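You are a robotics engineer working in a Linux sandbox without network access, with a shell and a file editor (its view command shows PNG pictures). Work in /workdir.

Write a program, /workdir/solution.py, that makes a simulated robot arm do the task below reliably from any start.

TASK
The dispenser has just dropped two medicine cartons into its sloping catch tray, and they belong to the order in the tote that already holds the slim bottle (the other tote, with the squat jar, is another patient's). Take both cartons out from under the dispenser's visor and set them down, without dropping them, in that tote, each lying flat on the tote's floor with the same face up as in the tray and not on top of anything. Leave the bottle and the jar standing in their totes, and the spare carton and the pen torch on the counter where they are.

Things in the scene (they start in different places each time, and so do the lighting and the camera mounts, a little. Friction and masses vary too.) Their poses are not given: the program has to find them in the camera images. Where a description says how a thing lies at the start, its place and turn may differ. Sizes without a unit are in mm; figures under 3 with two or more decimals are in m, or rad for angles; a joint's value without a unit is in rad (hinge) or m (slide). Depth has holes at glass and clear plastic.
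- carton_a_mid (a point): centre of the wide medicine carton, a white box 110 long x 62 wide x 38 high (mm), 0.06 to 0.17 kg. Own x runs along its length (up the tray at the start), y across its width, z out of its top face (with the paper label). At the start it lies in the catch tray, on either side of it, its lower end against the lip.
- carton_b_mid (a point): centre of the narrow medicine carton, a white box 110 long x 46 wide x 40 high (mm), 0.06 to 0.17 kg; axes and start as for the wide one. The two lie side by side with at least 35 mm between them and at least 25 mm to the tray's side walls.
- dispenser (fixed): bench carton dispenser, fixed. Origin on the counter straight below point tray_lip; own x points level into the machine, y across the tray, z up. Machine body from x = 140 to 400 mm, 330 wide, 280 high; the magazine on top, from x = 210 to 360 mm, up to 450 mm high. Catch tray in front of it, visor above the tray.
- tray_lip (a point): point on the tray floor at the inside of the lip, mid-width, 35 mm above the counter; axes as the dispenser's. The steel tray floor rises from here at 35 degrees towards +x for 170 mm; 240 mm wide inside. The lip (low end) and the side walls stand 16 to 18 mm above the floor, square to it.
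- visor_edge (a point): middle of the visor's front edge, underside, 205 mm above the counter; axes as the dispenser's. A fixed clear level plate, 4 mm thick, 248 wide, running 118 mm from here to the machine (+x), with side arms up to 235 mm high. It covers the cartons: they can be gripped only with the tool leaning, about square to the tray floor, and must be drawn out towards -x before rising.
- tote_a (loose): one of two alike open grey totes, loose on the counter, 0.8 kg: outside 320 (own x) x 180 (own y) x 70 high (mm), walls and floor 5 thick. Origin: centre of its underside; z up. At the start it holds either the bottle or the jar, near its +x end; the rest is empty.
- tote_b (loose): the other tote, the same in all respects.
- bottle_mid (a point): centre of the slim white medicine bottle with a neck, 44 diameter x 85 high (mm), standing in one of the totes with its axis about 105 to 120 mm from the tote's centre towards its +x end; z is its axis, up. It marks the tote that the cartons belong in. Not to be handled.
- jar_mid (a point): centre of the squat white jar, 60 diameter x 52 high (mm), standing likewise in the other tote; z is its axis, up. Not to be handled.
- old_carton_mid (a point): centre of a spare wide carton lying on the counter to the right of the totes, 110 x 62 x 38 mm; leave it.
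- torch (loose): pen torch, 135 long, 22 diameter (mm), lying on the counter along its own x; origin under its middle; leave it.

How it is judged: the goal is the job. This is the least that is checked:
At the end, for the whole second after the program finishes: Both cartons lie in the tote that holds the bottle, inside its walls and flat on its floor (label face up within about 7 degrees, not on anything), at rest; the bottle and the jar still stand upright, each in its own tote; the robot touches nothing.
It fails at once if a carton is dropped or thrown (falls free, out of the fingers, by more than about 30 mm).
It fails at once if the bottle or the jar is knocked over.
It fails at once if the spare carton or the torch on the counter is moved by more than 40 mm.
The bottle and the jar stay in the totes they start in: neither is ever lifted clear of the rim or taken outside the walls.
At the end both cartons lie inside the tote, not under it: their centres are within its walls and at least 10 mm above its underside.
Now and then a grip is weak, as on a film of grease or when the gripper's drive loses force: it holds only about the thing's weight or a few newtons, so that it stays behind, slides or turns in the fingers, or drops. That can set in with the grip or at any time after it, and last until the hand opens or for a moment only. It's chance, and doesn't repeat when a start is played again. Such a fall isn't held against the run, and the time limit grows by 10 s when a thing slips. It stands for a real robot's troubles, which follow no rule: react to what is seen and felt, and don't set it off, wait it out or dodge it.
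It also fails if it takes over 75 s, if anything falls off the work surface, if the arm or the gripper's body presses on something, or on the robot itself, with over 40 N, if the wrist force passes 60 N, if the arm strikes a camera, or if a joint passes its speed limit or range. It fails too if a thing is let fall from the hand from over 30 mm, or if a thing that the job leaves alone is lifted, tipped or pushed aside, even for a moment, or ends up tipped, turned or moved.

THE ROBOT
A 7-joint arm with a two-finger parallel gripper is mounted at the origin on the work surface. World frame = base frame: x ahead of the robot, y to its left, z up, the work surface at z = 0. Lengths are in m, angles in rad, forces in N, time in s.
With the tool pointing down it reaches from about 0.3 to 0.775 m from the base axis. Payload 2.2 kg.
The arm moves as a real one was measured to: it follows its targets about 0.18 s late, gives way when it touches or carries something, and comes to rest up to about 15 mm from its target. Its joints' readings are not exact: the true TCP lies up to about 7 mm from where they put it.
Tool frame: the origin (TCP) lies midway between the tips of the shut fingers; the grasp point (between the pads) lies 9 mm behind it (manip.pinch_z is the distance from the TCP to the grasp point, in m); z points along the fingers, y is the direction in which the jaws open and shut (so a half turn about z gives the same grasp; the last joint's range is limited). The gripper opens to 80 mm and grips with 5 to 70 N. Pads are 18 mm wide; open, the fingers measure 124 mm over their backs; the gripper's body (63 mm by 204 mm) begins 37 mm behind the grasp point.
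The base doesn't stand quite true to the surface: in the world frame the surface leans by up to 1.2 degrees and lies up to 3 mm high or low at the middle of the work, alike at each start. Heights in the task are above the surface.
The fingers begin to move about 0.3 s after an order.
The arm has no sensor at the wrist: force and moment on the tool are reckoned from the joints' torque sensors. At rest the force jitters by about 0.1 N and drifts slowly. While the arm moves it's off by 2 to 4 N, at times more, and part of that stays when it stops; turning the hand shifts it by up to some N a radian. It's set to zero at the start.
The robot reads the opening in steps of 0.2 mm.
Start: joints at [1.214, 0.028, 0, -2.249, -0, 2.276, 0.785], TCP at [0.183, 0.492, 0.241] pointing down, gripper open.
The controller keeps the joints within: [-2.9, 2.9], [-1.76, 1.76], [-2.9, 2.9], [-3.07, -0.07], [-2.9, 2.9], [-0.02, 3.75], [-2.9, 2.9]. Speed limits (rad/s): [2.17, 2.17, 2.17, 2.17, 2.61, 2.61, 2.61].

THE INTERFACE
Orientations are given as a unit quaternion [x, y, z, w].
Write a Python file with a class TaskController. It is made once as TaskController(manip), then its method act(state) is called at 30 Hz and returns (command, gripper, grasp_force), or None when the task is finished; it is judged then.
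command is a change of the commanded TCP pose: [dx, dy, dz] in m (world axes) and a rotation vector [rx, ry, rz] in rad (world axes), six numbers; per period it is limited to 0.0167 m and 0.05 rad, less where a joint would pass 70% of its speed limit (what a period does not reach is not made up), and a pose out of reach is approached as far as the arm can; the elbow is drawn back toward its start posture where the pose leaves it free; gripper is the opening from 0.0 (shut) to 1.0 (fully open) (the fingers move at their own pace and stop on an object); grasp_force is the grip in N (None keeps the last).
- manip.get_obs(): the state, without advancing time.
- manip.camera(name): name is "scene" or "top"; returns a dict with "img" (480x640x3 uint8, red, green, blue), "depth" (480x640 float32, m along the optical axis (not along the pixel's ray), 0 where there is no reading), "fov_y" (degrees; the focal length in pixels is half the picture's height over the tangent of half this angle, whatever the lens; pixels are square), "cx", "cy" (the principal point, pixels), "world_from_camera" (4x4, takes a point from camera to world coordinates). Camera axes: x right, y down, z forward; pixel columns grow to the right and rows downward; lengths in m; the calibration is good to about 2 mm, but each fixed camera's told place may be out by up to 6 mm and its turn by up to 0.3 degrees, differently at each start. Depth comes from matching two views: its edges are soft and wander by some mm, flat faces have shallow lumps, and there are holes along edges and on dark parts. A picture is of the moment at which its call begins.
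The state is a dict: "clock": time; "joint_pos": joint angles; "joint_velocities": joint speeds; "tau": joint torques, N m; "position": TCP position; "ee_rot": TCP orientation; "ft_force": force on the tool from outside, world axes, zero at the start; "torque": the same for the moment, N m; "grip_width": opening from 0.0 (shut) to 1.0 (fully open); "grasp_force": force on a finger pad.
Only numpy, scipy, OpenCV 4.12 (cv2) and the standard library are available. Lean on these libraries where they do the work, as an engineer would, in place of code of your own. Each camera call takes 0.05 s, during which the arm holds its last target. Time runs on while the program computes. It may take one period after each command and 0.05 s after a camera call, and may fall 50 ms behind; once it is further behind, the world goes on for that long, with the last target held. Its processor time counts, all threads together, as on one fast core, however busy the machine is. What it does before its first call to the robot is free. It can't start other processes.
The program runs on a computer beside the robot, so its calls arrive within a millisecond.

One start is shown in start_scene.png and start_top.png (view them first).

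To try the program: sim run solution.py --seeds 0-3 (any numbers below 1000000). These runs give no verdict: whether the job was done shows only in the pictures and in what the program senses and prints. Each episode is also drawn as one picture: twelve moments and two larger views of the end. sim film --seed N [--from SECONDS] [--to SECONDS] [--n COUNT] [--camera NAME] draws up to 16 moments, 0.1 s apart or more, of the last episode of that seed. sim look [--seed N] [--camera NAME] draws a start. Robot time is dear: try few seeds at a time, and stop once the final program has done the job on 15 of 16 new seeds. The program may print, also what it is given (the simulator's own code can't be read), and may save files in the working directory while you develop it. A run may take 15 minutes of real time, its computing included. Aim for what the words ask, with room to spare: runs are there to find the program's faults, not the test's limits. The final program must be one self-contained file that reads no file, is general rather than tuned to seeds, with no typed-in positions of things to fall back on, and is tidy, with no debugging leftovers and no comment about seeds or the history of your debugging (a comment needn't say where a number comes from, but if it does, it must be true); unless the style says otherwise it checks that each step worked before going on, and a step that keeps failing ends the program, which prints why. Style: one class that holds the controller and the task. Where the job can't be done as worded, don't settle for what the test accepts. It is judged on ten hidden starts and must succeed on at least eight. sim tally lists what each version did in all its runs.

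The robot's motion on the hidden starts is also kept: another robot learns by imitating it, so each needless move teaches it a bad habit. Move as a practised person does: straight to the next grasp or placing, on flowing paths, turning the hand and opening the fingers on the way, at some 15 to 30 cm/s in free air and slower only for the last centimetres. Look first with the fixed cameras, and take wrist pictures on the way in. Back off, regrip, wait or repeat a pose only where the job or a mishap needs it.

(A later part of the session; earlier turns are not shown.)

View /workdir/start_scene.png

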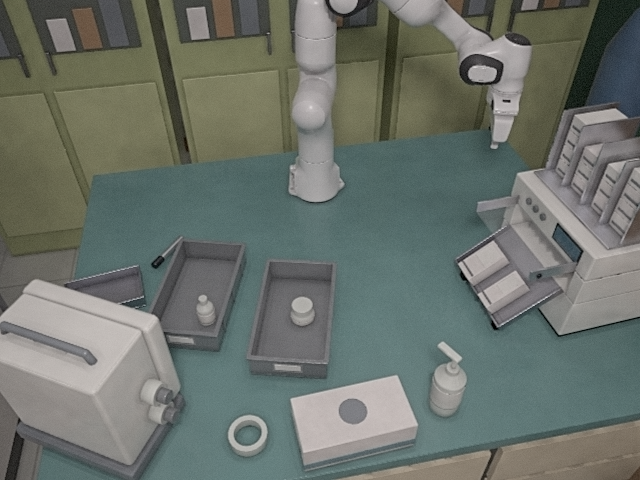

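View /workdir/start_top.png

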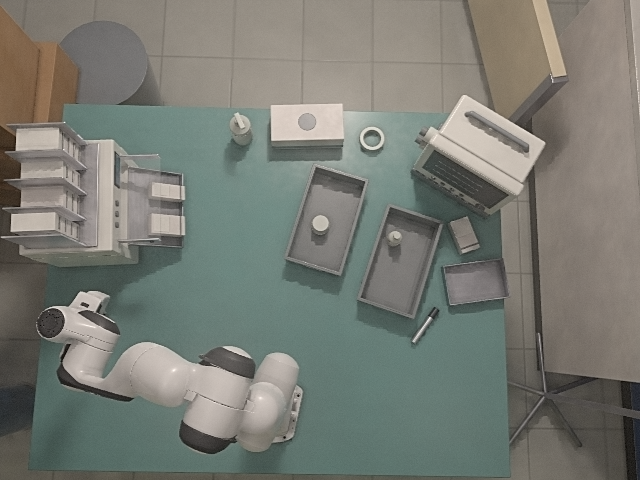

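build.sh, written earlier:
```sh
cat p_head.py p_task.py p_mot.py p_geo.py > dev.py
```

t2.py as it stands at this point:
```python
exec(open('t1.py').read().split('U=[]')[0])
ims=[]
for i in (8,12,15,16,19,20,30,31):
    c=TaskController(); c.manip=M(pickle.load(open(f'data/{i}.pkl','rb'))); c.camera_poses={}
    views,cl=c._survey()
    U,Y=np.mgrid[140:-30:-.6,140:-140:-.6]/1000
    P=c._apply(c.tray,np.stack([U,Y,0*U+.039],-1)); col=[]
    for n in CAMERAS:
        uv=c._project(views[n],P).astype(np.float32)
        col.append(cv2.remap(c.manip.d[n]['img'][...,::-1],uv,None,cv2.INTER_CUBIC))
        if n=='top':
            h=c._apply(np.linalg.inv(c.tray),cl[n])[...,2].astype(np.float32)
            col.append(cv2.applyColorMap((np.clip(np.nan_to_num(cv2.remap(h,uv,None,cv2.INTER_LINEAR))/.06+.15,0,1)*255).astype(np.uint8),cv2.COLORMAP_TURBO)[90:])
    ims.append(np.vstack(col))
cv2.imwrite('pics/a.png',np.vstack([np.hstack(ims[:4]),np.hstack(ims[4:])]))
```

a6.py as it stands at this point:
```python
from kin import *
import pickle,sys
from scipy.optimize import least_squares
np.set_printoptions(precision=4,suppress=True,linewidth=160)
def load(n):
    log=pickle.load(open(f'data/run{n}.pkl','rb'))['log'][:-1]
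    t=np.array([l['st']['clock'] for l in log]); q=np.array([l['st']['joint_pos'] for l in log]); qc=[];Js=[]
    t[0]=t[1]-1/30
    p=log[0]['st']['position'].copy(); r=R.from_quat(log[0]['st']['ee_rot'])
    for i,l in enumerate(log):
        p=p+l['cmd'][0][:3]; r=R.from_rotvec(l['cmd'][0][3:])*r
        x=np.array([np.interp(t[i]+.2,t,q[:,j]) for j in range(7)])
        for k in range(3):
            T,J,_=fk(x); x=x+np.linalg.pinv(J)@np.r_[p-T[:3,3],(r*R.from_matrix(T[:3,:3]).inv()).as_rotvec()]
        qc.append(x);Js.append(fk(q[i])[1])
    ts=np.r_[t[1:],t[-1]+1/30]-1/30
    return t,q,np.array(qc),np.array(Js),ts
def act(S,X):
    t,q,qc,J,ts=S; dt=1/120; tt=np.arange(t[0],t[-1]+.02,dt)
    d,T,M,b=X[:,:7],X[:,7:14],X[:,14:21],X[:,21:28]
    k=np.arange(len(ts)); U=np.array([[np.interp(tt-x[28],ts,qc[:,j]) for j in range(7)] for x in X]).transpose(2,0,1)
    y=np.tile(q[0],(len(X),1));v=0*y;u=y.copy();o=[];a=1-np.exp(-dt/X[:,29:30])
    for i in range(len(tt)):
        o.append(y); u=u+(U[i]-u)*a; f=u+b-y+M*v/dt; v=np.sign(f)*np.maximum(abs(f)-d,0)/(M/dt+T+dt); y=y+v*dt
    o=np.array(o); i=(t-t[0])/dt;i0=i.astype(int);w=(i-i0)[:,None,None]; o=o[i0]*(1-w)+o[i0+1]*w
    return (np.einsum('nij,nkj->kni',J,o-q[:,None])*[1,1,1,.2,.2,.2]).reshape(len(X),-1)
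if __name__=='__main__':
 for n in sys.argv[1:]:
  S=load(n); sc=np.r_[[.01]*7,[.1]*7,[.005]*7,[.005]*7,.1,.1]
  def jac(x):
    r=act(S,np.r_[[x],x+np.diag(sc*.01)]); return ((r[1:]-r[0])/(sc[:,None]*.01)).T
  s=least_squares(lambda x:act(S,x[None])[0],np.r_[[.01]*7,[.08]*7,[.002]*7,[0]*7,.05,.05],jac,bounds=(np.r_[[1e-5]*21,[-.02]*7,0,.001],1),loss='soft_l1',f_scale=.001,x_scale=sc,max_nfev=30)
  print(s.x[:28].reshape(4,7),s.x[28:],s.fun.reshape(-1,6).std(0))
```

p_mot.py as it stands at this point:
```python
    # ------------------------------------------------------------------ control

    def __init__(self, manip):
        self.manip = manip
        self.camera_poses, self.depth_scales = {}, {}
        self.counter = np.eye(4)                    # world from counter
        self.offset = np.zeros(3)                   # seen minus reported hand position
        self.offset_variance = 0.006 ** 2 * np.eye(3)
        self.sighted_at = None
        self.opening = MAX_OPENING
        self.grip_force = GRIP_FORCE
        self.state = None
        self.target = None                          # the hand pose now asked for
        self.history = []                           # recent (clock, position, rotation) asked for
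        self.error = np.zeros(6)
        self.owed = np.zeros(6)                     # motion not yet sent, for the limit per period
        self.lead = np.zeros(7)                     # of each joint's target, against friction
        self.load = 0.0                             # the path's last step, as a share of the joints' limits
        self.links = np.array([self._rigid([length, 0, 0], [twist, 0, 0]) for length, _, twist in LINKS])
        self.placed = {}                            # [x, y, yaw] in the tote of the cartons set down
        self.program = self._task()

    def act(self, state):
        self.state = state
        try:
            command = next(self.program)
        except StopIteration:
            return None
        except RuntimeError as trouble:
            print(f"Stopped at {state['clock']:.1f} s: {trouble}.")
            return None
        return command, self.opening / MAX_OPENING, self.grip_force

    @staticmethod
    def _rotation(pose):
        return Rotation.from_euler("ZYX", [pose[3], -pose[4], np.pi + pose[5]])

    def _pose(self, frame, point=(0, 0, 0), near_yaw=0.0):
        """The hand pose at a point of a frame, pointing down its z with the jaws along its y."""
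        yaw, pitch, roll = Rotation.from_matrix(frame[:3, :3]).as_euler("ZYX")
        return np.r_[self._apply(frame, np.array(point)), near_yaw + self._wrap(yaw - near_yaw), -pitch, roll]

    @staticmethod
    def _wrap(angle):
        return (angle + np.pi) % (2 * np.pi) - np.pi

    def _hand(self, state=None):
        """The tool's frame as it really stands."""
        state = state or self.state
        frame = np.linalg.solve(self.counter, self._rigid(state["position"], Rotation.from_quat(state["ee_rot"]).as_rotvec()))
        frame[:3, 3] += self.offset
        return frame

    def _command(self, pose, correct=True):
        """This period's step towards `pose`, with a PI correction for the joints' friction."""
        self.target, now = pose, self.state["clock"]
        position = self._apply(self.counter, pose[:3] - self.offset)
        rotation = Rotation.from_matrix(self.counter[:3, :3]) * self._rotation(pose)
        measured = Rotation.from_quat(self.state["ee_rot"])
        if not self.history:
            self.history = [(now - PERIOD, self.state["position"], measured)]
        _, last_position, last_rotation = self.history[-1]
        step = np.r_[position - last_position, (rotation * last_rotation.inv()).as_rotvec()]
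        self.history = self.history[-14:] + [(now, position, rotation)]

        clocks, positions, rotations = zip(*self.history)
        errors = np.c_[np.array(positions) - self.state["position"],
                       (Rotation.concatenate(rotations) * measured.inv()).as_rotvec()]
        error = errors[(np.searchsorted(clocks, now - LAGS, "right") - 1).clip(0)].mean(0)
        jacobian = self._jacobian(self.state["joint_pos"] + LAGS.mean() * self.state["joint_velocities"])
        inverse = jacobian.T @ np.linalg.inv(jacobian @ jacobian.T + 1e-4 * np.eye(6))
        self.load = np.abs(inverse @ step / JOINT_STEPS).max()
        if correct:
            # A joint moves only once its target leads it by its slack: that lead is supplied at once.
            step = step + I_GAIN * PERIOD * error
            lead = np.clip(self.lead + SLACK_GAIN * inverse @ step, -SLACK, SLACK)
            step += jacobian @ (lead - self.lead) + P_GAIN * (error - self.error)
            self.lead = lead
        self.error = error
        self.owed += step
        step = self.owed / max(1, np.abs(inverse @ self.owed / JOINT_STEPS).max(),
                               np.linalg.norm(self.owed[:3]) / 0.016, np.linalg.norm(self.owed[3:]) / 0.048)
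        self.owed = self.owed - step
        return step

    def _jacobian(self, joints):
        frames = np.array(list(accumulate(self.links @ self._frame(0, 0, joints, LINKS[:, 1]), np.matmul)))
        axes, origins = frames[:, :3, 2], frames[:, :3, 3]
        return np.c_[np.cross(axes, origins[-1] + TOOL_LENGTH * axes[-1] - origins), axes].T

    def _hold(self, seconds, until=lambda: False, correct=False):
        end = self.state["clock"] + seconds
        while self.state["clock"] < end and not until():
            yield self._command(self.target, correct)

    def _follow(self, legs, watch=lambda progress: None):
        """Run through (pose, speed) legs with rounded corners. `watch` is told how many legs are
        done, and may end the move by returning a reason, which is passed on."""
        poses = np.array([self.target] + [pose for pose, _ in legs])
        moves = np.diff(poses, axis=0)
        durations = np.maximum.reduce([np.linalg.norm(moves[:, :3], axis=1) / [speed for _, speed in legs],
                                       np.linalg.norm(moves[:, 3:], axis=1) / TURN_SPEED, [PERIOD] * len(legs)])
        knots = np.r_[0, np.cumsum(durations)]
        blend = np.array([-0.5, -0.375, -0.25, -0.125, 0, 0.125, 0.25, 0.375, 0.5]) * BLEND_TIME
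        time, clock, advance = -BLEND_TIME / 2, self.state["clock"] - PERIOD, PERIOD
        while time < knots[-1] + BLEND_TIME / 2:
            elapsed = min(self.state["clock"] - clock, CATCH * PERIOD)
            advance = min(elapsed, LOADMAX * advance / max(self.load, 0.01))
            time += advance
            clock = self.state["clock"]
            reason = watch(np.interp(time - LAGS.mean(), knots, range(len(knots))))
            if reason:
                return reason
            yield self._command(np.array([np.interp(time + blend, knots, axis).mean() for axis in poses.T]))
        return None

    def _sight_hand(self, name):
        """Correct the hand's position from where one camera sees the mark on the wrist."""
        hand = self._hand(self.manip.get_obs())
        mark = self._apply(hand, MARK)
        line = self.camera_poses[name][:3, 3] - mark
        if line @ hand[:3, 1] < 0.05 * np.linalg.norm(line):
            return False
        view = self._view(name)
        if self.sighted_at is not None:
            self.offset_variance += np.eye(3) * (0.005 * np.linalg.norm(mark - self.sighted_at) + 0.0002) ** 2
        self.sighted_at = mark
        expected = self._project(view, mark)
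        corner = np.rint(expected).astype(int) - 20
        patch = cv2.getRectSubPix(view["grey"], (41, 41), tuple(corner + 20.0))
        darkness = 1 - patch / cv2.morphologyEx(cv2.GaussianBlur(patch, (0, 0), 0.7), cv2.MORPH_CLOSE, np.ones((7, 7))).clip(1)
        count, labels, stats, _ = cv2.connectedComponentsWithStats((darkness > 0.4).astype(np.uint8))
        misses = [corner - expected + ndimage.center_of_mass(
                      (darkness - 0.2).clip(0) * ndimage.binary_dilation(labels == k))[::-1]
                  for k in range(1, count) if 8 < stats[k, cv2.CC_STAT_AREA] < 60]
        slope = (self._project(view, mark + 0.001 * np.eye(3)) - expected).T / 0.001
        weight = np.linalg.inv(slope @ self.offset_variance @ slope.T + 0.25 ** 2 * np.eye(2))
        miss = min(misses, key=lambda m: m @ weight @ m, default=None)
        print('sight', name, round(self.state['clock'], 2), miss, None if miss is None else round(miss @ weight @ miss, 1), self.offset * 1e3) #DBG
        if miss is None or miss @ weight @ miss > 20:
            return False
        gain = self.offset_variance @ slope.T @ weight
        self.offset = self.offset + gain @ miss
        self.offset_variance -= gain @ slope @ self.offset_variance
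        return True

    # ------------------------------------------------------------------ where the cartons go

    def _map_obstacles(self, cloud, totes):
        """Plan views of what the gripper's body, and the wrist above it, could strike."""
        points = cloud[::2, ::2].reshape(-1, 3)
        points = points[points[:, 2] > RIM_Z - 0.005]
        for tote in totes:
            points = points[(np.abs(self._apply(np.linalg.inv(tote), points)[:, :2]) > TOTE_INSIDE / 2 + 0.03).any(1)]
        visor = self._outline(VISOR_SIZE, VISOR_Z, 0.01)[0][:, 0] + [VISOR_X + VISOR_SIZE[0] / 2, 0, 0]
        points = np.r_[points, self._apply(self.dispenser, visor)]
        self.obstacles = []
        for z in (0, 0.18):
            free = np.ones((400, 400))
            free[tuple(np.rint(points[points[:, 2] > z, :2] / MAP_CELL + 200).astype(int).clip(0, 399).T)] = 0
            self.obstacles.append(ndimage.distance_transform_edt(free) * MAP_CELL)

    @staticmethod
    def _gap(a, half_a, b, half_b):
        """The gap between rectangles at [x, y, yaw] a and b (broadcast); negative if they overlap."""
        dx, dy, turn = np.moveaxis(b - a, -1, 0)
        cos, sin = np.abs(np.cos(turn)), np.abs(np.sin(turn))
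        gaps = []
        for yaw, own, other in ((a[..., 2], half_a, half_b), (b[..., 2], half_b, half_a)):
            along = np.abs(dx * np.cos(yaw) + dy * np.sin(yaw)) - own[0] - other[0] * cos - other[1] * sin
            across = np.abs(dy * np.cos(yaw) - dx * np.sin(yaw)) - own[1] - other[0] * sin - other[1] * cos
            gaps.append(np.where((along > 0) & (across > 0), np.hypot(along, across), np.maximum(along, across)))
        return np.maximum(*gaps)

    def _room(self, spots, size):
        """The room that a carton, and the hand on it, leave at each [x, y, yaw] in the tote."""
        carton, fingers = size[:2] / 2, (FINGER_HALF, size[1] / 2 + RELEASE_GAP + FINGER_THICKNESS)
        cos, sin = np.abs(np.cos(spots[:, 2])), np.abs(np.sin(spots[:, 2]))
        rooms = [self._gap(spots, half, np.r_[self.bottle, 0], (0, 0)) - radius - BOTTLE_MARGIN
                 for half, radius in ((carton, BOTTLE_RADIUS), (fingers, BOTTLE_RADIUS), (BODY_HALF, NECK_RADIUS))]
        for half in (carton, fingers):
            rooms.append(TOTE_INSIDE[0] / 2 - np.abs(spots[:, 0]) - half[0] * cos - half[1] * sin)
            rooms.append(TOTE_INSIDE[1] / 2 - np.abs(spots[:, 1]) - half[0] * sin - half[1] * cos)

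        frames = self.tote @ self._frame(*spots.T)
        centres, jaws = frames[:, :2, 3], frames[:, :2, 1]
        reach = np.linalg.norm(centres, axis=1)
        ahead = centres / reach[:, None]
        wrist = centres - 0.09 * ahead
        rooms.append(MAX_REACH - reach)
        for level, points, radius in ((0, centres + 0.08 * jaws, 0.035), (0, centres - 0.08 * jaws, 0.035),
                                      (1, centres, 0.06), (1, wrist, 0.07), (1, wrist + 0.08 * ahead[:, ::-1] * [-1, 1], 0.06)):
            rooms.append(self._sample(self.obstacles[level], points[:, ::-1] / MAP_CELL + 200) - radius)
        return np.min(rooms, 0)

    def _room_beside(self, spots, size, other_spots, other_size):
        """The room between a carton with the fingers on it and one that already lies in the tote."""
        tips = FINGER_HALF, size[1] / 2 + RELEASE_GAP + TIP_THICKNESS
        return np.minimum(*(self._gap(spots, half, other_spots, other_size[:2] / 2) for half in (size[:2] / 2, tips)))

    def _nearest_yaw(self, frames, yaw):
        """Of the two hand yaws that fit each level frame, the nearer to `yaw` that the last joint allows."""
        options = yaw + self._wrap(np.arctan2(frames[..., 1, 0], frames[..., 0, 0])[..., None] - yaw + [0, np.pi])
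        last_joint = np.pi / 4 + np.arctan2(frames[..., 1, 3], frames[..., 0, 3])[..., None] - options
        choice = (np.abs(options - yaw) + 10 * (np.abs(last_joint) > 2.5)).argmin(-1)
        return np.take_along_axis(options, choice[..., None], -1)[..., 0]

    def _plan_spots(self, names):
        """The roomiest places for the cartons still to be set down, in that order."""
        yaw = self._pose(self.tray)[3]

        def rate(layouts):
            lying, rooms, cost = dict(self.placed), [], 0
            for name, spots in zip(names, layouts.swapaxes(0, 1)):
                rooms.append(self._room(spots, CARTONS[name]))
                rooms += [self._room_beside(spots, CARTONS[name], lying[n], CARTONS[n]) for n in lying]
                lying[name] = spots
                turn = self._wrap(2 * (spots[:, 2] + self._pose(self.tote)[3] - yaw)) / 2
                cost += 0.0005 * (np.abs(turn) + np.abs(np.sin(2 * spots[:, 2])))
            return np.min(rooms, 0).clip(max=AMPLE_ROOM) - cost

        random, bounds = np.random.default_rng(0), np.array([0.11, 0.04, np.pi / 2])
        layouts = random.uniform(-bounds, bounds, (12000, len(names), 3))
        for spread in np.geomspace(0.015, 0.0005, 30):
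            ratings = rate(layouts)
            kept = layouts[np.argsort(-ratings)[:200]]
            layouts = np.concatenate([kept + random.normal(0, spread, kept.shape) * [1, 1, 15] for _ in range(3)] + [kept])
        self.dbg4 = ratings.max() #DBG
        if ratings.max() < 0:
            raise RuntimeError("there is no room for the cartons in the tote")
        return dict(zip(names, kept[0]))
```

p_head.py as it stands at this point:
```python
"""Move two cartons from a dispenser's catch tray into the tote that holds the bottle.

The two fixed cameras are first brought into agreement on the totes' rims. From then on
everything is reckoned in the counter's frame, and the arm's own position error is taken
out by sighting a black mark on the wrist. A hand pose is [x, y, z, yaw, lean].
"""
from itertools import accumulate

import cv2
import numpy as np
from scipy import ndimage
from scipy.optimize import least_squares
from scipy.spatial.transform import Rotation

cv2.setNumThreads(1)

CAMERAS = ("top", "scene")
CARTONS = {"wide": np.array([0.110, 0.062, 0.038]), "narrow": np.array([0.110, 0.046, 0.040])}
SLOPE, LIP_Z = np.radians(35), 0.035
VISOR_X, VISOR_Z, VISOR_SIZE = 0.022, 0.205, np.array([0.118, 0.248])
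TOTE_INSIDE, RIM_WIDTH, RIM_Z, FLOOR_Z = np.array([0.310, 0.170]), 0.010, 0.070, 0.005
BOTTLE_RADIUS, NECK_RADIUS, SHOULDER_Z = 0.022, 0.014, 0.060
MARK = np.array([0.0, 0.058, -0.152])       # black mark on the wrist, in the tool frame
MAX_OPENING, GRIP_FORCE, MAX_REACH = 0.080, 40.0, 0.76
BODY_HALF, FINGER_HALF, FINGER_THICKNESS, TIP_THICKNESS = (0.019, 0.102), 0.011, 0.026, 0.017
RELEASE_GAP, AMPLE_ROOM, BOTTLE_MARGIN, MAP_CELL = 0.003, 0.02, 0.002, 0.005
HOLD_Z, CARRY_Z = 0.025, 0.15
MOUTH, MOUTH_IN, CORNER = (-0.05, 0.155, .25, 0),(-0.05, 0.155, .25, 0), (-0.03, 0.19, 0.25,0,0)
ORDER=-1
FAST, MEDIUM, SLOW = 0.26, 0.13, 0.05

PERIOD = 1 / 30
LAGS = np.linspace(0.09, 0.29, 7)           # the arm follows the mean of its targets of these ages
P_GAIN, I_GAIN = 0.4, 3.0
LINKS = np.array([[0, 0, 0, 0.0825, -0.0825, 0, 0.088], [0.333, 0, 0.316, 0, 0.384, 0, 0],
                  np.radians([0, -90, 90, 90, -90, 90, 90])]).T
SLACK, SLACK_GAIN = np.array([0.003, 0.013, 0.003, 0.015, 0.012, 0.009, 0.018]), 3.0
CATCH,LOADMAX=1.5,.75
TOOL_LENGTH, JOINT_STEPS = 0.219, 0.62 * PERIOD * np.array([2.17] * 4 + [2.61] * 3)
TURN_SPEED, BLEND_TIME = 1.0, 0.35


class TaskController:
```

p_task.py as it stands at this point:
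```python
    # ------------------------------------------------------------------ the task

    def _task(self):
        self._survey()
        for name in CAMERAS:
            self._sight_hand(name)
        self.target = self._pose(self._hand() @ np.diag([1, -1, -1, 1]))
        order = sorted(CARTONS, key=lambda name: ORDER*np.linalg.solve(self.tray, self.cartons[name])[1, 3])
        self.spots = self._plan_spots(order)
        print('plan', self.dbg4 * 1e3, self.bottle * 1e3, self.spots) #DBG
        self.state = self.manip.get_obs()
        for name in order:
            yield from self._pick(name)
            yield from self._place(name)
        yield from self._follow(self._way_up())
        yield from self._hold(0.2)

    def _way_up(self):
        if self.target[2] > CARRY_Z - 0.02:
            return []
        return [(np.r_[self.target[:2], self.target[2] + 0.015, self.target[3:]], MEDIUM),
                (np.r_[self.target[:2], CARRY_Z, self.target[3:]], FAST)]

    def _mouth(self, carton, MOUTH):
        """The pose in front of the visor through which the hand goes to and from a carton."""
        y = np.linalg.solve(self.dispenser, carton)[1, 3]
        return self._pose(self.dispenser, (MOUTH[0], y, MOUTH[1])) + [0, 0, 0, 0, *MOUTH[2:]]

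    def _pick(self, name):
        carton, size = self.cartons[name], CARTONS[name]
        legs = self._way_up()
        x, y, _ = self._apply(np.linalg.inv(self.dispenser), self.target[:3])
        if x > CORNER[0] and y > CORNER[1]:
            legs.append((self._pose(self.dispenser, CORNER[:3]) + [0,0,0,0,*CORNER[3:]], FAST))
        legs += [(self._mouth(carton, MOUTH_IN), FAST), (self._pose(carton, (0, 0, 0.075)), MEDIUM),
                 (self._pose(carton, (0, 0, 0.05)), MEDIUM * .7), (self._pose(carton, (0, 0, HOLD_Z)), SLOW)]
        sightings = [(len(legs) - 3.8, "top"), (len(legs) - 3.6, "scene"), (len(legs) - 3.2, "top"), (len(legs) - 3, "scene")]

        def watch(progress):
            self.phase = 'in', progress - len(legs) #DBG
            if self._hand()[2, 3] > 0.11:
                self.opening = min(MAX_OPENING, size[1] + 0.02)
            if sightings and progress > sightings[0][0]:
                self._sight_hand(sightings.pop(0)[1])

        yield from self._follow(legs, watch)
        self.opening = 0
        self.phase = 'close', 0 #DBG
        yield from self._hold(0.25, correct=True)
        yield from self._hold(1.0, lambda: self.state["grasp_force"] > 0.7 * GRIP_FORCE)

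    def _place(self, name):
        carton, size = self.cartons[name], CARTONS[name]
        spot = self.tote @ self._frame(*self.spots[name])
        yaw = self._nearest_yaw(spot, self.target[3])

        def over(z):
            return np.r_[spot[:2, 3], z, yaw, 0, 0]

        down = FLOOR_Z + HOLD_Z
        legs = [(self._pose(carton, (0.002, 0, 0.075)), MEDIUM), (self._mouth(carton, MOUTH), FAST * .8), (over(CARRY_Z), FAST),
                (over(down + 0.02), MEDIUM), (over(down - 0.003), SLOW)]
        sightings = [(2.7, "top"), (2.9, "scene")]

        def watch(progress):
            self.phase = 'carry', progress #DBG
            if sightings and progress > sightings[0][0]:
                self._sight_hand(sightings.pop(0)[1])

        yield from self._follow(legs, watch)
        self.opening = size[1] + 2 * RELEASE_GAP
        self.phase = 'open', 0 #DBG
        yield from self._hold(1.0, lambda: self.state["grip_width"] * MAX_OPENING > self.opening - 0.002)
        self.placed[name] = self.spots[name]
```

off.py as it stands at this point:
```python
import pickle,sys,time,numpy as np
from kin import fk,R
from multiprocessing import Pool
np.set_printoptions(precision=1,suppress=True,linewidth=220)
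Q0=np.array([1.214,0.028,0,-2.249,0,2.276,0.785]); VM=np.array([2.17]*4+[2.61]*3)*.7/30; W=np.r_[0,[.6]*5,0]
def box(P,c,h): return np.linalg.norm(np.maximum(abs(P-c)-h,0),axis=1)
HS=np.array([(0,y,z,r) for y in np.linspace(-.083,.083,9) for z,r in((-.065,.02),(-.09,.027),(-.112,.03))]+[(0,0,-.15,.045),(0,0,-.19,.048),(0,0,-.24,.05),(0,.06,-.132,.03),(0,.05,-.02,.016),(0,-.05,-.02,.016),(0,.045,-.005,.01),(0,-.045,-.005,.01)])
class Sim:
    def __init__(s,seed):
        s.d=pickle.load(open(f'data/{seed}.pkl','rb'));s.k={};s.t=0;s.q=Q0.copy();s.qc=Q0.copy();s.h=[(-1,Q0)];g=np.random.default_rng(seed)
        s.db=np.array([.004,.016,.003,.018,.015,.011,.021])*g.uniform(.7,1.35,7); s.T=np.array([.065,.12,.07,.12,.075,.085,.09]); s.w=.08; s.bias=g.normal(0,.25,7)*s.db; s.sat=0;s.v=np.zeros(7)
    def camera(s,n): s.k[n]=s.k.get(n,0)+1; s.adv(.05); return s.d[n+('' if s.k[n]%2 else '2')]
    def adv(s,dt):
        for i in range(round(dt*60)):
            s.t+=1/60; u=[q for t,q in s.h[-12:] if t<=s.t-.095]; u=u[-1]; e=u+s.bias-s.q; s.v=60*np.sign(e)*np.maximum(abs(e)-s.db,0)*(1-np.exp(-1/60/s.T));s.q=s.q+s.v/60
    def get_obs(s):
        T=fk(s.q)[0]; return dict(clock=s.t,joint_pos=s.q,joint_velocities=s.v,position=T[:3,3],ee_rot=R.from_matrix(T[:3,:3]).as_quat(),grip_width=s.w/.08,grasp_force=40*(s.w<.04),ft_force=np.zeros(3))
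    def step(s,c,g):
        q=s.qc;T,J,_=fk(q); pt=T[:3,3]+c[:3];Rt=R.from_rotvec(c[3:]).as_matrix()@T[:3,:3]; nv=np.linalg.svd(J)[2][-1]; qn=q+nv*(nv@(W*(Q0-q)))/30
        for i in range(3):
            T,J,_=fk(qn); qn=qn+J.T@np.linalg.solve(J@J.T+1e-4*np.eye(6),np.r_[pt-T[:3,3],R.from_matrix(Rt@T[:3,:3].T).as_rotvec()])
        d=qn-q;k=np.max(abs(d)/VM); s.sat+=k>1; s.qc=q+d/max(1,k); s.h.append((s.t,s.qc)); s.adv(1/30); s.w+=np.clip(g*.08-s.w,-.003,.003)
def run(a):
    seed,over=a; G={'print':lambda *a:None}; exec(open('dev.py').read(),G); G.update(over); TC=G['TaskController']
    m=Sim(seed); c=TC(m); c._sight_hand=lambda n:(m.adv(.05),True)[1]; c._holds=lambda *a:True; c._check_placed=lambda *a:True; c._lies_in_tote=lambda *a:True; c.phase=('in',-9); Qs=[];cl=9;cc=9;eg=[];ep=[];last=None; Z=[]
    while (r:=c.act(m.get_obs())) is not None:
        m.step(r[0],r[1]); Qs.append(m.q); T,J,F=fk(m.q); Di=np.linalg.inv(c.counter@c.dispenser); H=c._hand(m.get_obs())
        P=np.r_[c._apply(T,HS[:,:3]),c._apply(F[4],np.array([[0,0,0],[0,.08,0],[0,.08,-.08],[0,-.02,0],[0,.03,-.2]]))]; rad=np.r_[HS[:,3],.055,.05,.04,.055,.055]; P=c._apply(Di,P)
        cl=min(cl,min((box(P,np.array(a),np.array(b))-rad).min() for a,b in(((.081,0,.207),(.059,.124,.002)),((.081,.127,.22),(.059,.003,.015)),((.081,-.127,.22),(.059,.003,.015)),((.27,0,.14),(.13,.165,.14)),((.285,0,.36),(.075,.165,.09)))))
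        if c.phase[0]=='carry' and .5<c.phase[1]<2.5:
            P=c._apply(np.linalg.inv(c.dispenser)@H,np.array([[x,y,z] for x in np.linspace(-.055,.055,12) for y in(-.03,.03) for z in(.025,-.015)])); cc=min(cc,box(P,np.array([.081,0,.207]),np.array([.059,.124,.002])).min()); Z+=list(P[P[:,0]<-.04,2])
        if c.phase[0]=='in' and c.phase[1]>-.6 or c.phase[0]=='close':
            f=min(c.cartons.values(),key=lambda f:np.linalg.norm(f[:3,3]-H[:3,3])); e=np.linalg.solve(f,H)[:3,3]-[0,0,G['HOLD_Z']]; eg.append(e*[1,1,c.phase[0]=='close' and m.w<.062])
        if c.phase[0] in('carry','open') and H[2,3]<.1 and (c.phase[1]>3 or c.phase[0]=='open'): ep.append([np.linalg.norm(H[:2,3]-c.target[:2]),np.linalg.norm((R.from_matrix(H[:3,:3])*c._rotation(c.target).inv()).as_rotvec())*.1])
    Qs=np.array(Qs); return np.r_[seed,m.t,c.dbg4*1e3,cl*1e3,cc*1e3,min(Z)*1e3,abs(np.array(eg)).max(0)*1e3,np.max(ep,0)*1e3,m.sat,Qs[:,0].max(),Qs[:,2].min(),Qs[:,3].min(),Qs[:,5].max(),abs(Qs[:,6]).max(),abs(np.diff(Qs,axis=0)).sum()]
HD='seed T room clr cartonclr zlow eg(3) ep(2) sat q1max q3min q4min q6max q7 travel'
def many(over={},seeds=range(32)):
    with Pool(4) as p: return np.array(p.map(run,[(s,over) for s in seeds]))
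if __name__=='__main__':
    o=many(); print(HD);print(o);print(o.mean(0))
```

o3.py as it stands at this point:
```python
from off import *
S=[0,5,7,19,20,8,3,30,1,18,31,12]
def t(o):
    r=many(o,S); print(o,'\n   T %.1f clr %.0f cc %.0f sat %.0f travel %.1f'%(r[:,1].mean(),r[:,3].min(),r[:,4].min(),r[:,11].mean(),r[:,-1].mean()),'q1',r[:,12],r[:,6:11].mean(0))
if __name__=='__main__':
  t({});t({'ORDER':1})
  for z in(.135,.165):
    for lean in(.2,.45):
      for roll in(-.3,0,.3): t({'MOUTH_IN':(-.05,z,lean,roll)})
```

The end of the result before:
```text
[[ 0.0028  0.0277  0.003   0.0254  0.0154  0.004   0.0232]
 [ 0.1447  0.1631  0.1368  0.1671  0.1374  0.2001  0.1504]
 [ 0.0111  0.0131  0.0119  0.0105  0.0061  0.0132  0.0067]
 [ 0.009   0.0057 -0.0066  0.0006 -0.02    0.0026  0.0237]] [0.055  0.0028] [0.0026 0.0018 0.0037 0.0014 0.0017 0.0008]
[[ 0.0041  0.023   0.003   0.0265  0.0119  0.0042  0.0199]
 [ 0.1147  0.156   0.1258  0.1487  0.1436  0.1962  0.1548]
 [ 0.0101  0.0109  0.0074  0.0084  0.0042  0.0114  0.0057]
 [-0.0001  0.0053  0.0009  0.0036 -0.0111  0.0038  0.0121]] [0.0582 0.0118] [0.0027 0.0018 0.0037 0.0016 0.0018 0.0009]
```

```bash
cd /workdir; cat > plot.py <<'E'
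import cv2,numpy as np
def plot(panels,t,fn,W=1800,H=260):
    ims=[]
    for name,ys in panels:
        im=np.full((H,W,3),255,np.uint8); lo=min(min(y) for y in ys); hi=max(max(y) for y in ys); f=lambda y:(H-10-(y-lo)/(hi-lo)*(H-20))
        cv2.line(im,(0,int(f(0))),(W,int(f(0))),(200,200,200))
        for s in range(int(t[0])+1,int(t[-1])+1): x=int((s-t[0])/(t[-1]-t[0])*W); cv2.line(im,(x,0),(x,H),(230,230,230)); cv2.putText(im,str(s),(x,H-2),0,.4,0)
        for y,c in zip(ys,((200,0,0),(0,0,220),(0,150,0),(0,150,200))): cv2.polylines(im,[np.c_[(t-t[0])/(t[-1]-t[0])*W,f(y)].astype(np.int32)],False,c,1,cv2.LINE_AA)
        cv2.putText(im,'%s %.4f..%.4f'%(name,lo,hi),(5,15),0,.5,0); ims.append(im)
    cv2.imwrite(fn,np.vstack(ims))
E
cat > a7.py <<'E'
from a6 import *
from plot import plot
t,q,qc,J,ts=load(12); v=np.gradient(q,t,axis=0)
P=[]
for j in (0,1,3,4,5,6):
    u=np.interp(t-.06,ts,qc[:,j]); P.append(('j%d'%(j+1),[u-q[:,j],v[:,j]*.15,u-q[:,j]-v[:,j]*.15-.009*np.gradient(v[:,j],t)]))
plot(P,t,'pics/a.png')
E
python3 a7.py
```

View /workdir/pics/a.png

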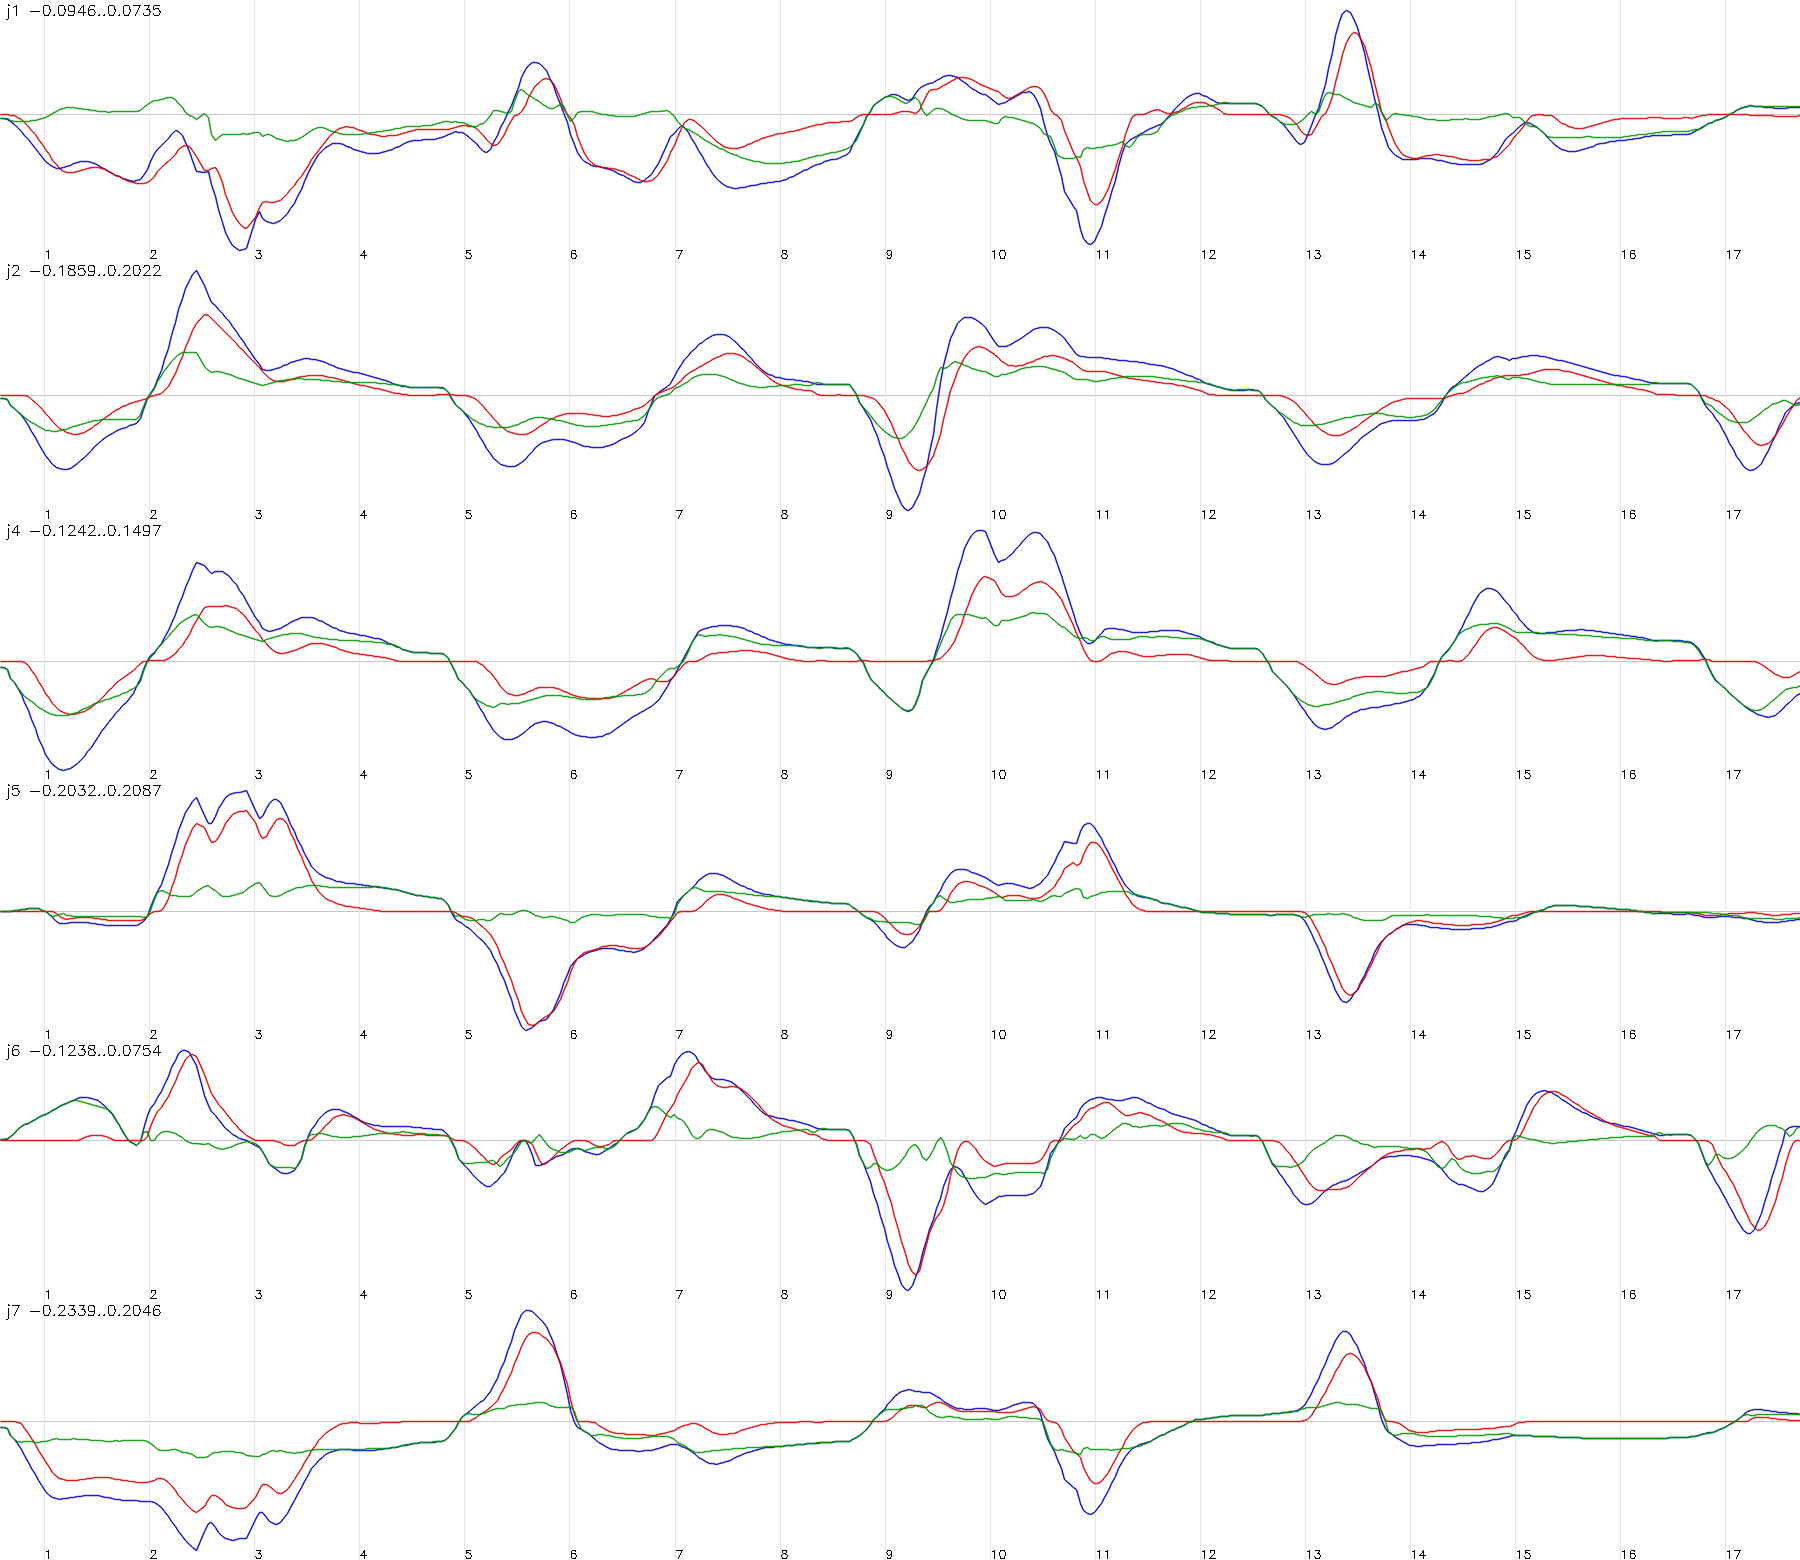

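```bash
cd /workdir; cat > a8.py <<'E'
from a6 import *
np.set_printoptions(precision=3)
SS=[load(n) for n in (7,12)]
MASS=[(2,(.03,.04,-.06),3.2),(3,(-.05,.1,.03),3.6),(4,(0,.04,-.1),1.2),(5,(.06,-.01,0),1.7),(6,(0,0,.1),1.5)]
def mass(q):
    T,J,F=fk(q); M=np.zeros((7,7))
    for i,c,m in MASS:
        p=F[i,:3,:3]@c+F[i,:3,3]; A=np.cross(F[:,:3,2],p-F[:,:3,3]); A[i+1:]=0; M+=m*A@A.T
    return M
MM=[np.array([mass(q) for q in S[1]]) for S in SS]
def unpack(X):
    return dict(Kq=X[:,:7],Dq=X[:,7:14],f=X[:,14:21],Kx=X[:,21:23].repeat(3,1),Dx=X[:,23:25].repeat(3,1),arm=X[:,25],delay=X[:,26],ms=X[:,27],b=X[:,28:35])
def sim(S,Ms,X):
    t,q,qc,J,ts=S; dt=1/90; tt=np.arange(t[0],t[-1]+.03,dt); P=unpack(X); I=np.eye(7)
    U=np.array([[np.interp(tt-x,ts,qc[:,j]) for j in range(7)] for x in P['delay']]).transpose(2,0,1)
    y=np.tile(q[0],(len(X),1));v=0*y;o=[]; idx=np.searchsorted(t,tt).clip(0,len(t)-1); last=-1
    for i in range(len(tt)):
        o.append(y)
        if idx[i]!=last:
            last=idx[i];Ji=J[last]; K=(Ji.T*P['Kx'][:,None])@Ji+I*P['Kq'][:,None]; D=(Ji.T*P['Dx'][:,None])@Ji+I*P['Dq'][:,None]; M=Ms[last]*P['ms'][:,None,None]+I*P['arm'][:,None,None]; A=M/dt+D+K*dt
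        r=(K@(U[i]-y)[...,None]+M@v[...,None]/dt)[...,0]+P['b']; v=v.copy()
        for it in range(2):
            for j in range(7):
                g=r[:,j]-(A[:,j]*v).sum(1)+A[:,j,j]*v[:,j]; v[:,j]=np.sign(g)*np.maximum(abs(g)-P['f'][:,j],0)/A[:,j,j]
        y=y+v*dt
    o=np.array(o); i=(t-t[0])/dt;i0=i.astype(int);w=(i-i0)[:,None,None]; o=o[i0]*(1-w)+o[i0+1]*w
    return (np.einsum('nij,nkj->kni',J,o-q[:,None])*[1,1,1,.2,.2,.2]).reshape(len(X),-1)
x0=np.r_[40,30,50,25,35,25,10, 4,6,5,5,3,2,1, .5,1,.5,1,.8,.4,.6, 400,15,37,2,.1,.05,1,[0]*7]; sc=np.maximum(x0,.05); sc[28:]=.3
for S,Ms in zip(SS,MM):
    def jac(x):
        r=sim(S,Ms,np.r_[[x],x+np.diag(sc*.01)]); return np.r_[((r[1:]-r[0])/(sc[:,None]*.01)).T,np.diag(.003/sc)]
    s=least_squares(lambda x:np.r_[sim(S,Ms,x[None])[0],(x-x0)/sc*.003],x0,jac,bounds=(np.r_[[1e-4]*28,[-2]*7],np.inf),x_scale=sc,max_nfev=14)
    for k,v in unpack(s.x[None]).items(): print(k,v[0])
    print(s.fun[:-35].reshape(-1,6).std(0)*1e3)
E
time OMP_NUM_THREADS=1 python3 a8.py
```

```text
Kq [20.288 14.306 59.088 10.184 19.908 18.743  4.685]
Dq [3.316 2.482 7.655 2.698 2.096 2.163 0.684]
f [0.182 0.451 0.579 0.576 0.569 0.326 0.237]
Kx [127.259 127.259 127.259   6.129   6.129   6.129]
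Dx [8.786 8.786 8.786 0.668 0.668 0.668]
arm 0.02010706021860992
delay 0.0827899188076917
ms 0.4133508625614053
b [ 0.092  0.209 -0.3   -0.107 -0.41  -0.     0.127]
[1.107 0.999 1.296 0.736 0.683 0.483]
Kq [46.745 19.528 54.488 12.276 18.796 27.112  3.466]
Dq [4.382 3.554 7.137 3.064 1.825 3.21  0.47 ]
f [0.73  0.532 0.576 0.851 0.577 0.442 0.179]
Kx [194.512 194.512 194.512   4.689   4.689   4.689]
Dx [14.48  14.48  14.48   0.745  0.745  0.745]
arm 0.020602943628352743
delay 0.08820615562551146
ms 0.5136059673499968
b [ 0.136  0.215 -0.13   0.101 -0.184  0.047  0.06 ]
[0.804 1.209 1.05  0.404 0.479 0.441]

real	0m11.531s
user	0m11.420s
sys	0m0.088s
```

```bash
cd /workdir; cat > a9.py <<'E'
exec(open('a8.py').read().split('for S,Ms in zip')[0])
fix=np.r_[0:7,21,22]; free=np.setdiff1d(np.arange(35),fix)
def full(Z): X=np.tile(x0,(len(Z),1)); X[:,free]=Z; return X
def res(Z): return np.hstack([sim(S,M,full(Z)) for S,M in zip(SS,MM)]+[(Z-x0[free])/sc[free]*.006])
def jac(z): r=res(np.r_[[z],z+np.diag(sc[free]*.01)]); return ((r[1:]-r[0])/(sc[free,None]*.01)).T
s=least_squares(lambda z:res(z[None])[0],x0[free],jac,bounds=(np.r_[[1e-4]*28,[-2]*7][free],np.inf),x_scale=sc[free],max_nfev=14)
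for k,v in unpack(full(s.x[None])).items(): print(k,v[0])
print(s.fun[:-len(free)].reshape(-1,6).std(0)*1e3)
E
OMP_NUM_THREADS=1 python3 a9.py
```

```text
Kq [40. 30. 50. 25. 35. 25. 10.]
Dq [5.084 5.373 6.882 5.812 2.918 2.705 1.323]
f [0.611 0.91  0.626 1.749 1.186 0.604 0.549]
Kx [400. 400. 400.  15.  15.  15.]
Dx [31.594 31.594 31.594  1.784  1.784  1.784]
arm 0.02416806888501207
delay 0.09310936269757068
ms 0.9378037350162661
b [ 0.028  0.492 -0.061 -0.069 -0.454 -0.005  0.21 ]
[1.286 1.32  1.313 0.988 1.169 0.533]
```

```bash
cd /workdir; python3 - <<'E'
s=open('p_mot.py').read()
a=s.index("    def _command(");b=s.index("    def _jacobian(")
s=s[:a]+'''    def _command(self, pose, correct=True):
        """This period's command towards `pose`. The arm is asked for a little more than the path,
        to overcome its friction and drag, and what error remains is fed back."""
        self.target, now = pose, self.manip.get_obs()["clock"]
        position = self._apply(self.counter, pose[:3] - self.offset)
        rotation = Rotation.from_matrix(self.counter[:3, :3]) * self._rotation(pose)
        measured = self.state["position"], Rotation.from_quat(self.state["ee_rot"])
        step, gap = (np.r_[position - p, (rotation * r.inv()).as_rotvec()] for p, r in (self.asked or measured, measured))
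        self.asked = position, rotation
        self.steps.append(np.r_[now, step])
        clocks, steps = np.split(np.array(self.steps), [1], axis=1)
        age = ((self.state["clock"] - clocks - DELAY) / EASE).clip(0)
        error = gap - (steps * (1 + age) * np.exp(-age)).sum(0)
        age = (now + AHEAD - clocks) / EASE
        velocity = (steps * age * np.exp(-age)).sum(0) / EASE

        joints = self.state["joint_pos"] + DELAY * self.state["joint_velocities"]
        jacobian = self._jacobian(joints)
        inverse = jacobian.T @ np.linalg.inv(jacobian @ jacobian.T + 1e-4 * np.eye(6))
        self.load = np.abs(inverse @ step / JOINT_STEPS).max()
        if correct:
            drift = (np.eye(7) - inverse @ jacobian) @ (ELBOW_PULL * (self.start_joints - joints))
            speeds = inverse @ velocity + drift
            self.sliding = np.clip(self.sliding + (speeds + inverse @ error * S_GAIN) * PERIOD / REVERSAL, -1, 1)
            torque = FRICTION * self.sliding + JOINT_DRAG * speeds + jacobian.T @ (TOOL_DRAG * velocity)
            stiffness = np.diag(JOINT_STIFFNESS) + jacobian.T * TOOL_STIFFNESS @ jacobian
            lead = jacobian @ np.linalg.solve(stiffness, torque) - 2 * EASE * velocity + P_GAIN * error
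            step = step + lead - self.lead + I_GAIN * PERIOD * error
            self.lead = lead
        self.error = error
        self.owed += step
        step = self.owed / max(1, np.abs(inverse @ self.owed / JOINT_STEPS).max(),
                               np.linalg.norm(self.owed[:3]) / 0.016, np.linalg.norm(self.owed[3:]) / 0.048)
        self.owed = self.owed - step
        return step

'''+s[b:]
s=s.replace("        self.history = []                           # recent (clock, position, rotation) asked for\n","""        self.asked = None                           # the same as the arm's position and rotation
        self.steps = deque(maxlen=24)               # the path's last steps, each with its time
        self.start_joints = None
        self.sliding = np.zeros(7)                  # which way each joint is meant to be turning, -1 to 1
""").replace("self.lead = np.zeros(7)                     # of each joint's target, against friction","self.lead = np.zeros(6)                     # of the arm's target over the path")
s=s.replace("time - LAGS.mean()","time - DELAY - 2 * EASE")
s=s.replace("np.array([-0.5, -0.375, -0.25, -0.125, 0, 0.125, 0.25, 0.375, 0.5]) * BLEND_TIME","np.linspace(-0.5, 0.5, 25) * BLEND_TIME")
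open('p_mot.py','w').write(s)
s=open('p_head.py').read()
import re
s=re.sub(r'LAGS = .*\n','DELAY, EASE = 0.08, 0.08\nAHEAD=.017\nS_GAIN=3\n',s)
s=re.sub(r'SLACK, SLACK_GAIN = .*\n','''JOINT_STIFFNESS, TOOL_STIFFNESS = np.array([40, 30, 50, 25, 35, 25, 10]), np.repeat([400, 15], 3)
JOINT_DRAG, TOOL_DRAG = np.array([5.1, 5.4, 6.9, 5.8, 2.9, 2.7, 1.3]), np.repeat([32, 1.8], 3)
FRICTION, REVERSAL = np.array([0.6, 0.9, 0.6, 1.6, 1.1, 0.6, 0.5]), 0.004
ELBOW_PULL = np.array([0, 0.6, 0.6, 0.6, 0.6, 0.6, 0])
''',s)
s=s.replace('from itertools','from collections import deque\nfrom itertools')
open('p_head.py','w').write(s)
s=open('p_task.py').read()
s=s.replace("        self._survey()\n","        self.start_joints = self.state[\"joint_pos\"]\n        self._survey()\n")
open('p_task.py','w').write(s)
s=open('off.py').read()
a=s.index("        s.db=");b=s.index("    def camera")
s=s[:a]+"        s.f=np.array([.61,.95,.63,1.7,1.19,.65,.52])*g.uniform(.7,1.3,7); s.bias=g.normal(0,.25,7)*s.f; s.w=.08; s.sat=0;s.v=np.zeros(7)\n"+s[b:]
a=s.index("    def adv(");b=s.index("    def get_obs")
s=s[:a]+'''    def adv(s,T):
        dt=1/60; _,J,F=fk(s.q); K=np.diag([40,30,50,25,35,25,10])+J.T*np.repeat([400,15],3)@J; D=np.diag([5.1,5.4,6.9,5.8,2.9,2.7,1.3])+J.T*np.repeat([32,1.8],3)@J; M=np.eye(7)*.025
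        for i,c,m in MASS:
            A=np.cross(F[:,:3,2],F[i,:3,:3]@c+F[i,:3,3]-F[:,:3,3]); A[i+1:]=0; M=M+m*A@A.T
        A=M/dt+D+K*dt
        for i in range(round(T*60)):
            s.t+=dt; u=[q for t,q in s.h[-12:] if t<=s.t-.075][-1]; r=K@(u-s.q)+M@s.v/dt+s.bias; v=s.v.copy()
            for it in range(3):
                for j in range(7):
                    g=r[j]-A[j]@v+A[j,j]*v[j]; v[j]=np.sign(g)*max(abs(g)-s.f[j],0)/A[j,j]
            s.v=v; s.q=s.q+v*dt
'''+s[b:]
s=s.replace("class Sim","MASS=[(2,(.03,.04,-.06),3.2),(3,(-.05,.1,.03),3.6),(4,(0,.04,-.1),1.2),(5,(.06,-.01,0),1.7),(6,(0,0,.1),1.5)]\nclass Sim")
s=s.replace("H[2,3]<.1 and (c.phase[1]>3 or c.phase[0]=='open'): ep","H[2,3]<.1 and (c.phase[1]>3 or c.phase[0]=='open'): pp=c.target[:2]; ep")
s=s.replace("    Qs=np.array(Qs);","        if c.phase[0] in('in','up') and ep and H[2,3]<.08: eu.append(np.linalg.norm(H[:2,3]-pp))\n    Qs=np.array(Qs);").replace("ep=[];","ep=[];eu=[];").replace("np.max(ep,0)*1e3,m.sat","np.max(ep,0)[0]*1e3,max(eu)*1e3,m.sat").replace('ep(2)','ep eu')
open('off.py','w').write(s)
s=open('p_task.py').read()
s=s.replace("        yield from self._follow(self._way_up())\n","        self.phase = 'up', 0 #DBG\n        yield from self._follow(self._way_up())\n")
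open('p_task.py','w').write(s)
E
sh build.sh; cat > o3.py <<'E'
from off import *
S=[0,5,7,19,20,8,3,30,1,18,31,12]
def t(o):
    r=many(o,S); print(o,'   T %.1f clr %.0f cc %.0f sat %.0f travel %.1f'%(r[:,1].mean(),r[:,3].min(),r[:,4].min(),r[:,11].mean(),r[:,-1].mean()),'q1 %.1f'%r[:,12].max(),r[:,6:11].mean(0),r[:,6:11].max(0),flush=True)
if __name__=='__main__':
  for o in sys.argv[1:]: t(eval('dict(%s)'%o))
E
OMP_NUM_THREADS=1 python3 o3.py "" I_GAIN=1.5 I_GAIN=2 P_GAIN=0 P_GAIN=.8 "P_GAIN=.8,I_GAIN=2" "P_GAIN=1.2,I_GAIN=2" S_GAIN=0 S_GAIN=1.5 REVERSAL=.002 REVERSAL=.008 AHEAD=.05 EASE=.07 EASE=.09 DELAY=.06 DELAY=.1 BLEND_TIME=.5 CATCH=1
```

```text
{}    T 19.5 clr 11 cc 22 sat 6 travel 27.2 q1 1.2 [1.8 1.4 2.7 1.9 2.2] [5.3 3.8 4.1 4.1 4.8]
{'I_GAIN': 1.5}    T 19.5 clr 11 cc 22 sat 6 travel 27.2 q1 1.2 [1.  1.  2.4 1.6 2.1] [1.9 2.3 3.2 2.7 4.7]
{'I_GAIN': 2}    T 19.5 clr 11 cc 22 sat 6 travel 27.2 q1 1.2 [1.2 1.1 2.4 1.7 2.1] [3.2 2.8 3.4 3.5 4.7]
{'P_GAIN': 0}    T 19.5 clr 11 cc 22 sat 5 travel 27.2 q1 1.2 [2.5 1.8 2.3 2.  2.3] [6.5 4.1 3.7 5.2 5.1]
{'P_GAIN': 0.8}    T 19.5 clr 11 cc 20 sat 7 travel 27.2 q1 1.2 [1.7 1.6 2.5 1.8 2. ] [5.  4.4 3.8 2.8 4.3]
{'P_GAIN': 0.8, 'I_GAIN': 2}    T 19.5 clr 11 cc 21 sat 7 travel 27.2 q1 1.2 [1.3 1.2 2.3 1.7 2. ] [2.5 3.4 2.9 2.5 4.3]
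{'P_GAIN': 1.2, 'I_GAIN': 2}    T 19.5 clr 11 cc 20 sat 8 travel 27.3 q1 1.2 [1.6 1.6 2.1 1.8 2. ] [3.4 4.8 3.4 2.5 4. ]
{'S_GAIN': 0}    T 19.5 clr 11 cc 22 sat 6 travel 27.2 q1 1.2 [1.8 1.3 2.7 2.  2.4] [5.1 3.7 4.2 5.  4.7]
{'S_GAIN': 1.5}    T 19.5 clr 11 cc 22 sat 6 travel 27.2 q1 1.2 [1.8 1.4 2.7 1.9 2.3] [5.2 3.6 4.1 4.7 4.8]
{'REVERSAL': 0.002}    T 19.5 clr 11 cc 21 sat 6 travel 27.2 q1 1.2 [1.7 1.4 2.7 1.7 2. ] [5.3 3.8 4.1 3.2 4.5]
{'REVERSAL': 0.008}    T 19.5 clr 11 cc 22 sat 5 travel 27.2 q1 1.2 [1.8 1.5 2.6 2.2 2.4] [4.7 3.4 4.  4.3 5. ]
{'AHEAD': 0.05}    T 19.5 clr 11 cc 21 sat 5 travel 27.2 q1 1.2 [1.6 1.4 2.8 2.3 2.1] [5.  3.8 4.  4.4 4.8]
{'EASE': 0.07}    T 19.5 clr 11 cc 21 sat 6 travel 27.3 q1 1.2 [1.8 1.6 2.1 2.2 2.2] [4.9 4.9 2.9 4.2 4.8]
{'EASE': 0.09}    T 19.5 clr 11 cc 22 sat 6 travel 27.1 q1 1.2 [1.8 1.3 3.3 1.7 2.1] [5.2 3.  4.4 3.6 4.7]
{'DELAY': 0.06}    T 19.5 clr 11 cc 21 sat 8 travel 27.4 q1 1.2 [2.1 1.7 1.7 2.1 2.3] [3.9 4.2 3.  4.4 4.9]
{'DELAY': 0.1}    T 19.5 clr 11 cc 22 sat 5 travel 27.0 q1 1.2 [1.5 1.1 3.6 2.3 2. ] [5.8 3.  5.  3.7 4.6]
{'BLEND_TIME': 0.5}    T 20.1 clr 11 cc 23 sat 4 travel 26.8 q1 1.2 [1.6 1.4 2.  1.7 2.2] [4.2 3.7 3.1 3.1 4.3]
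{'CATCH': 1}    T 19.6 clr 11 cc 22 sat 6 travel 27.2 q1 1.2 [1.8 1.4 2.7 1.8 2.2] [5.7 3.7 3.6 3.8 4.8]
```

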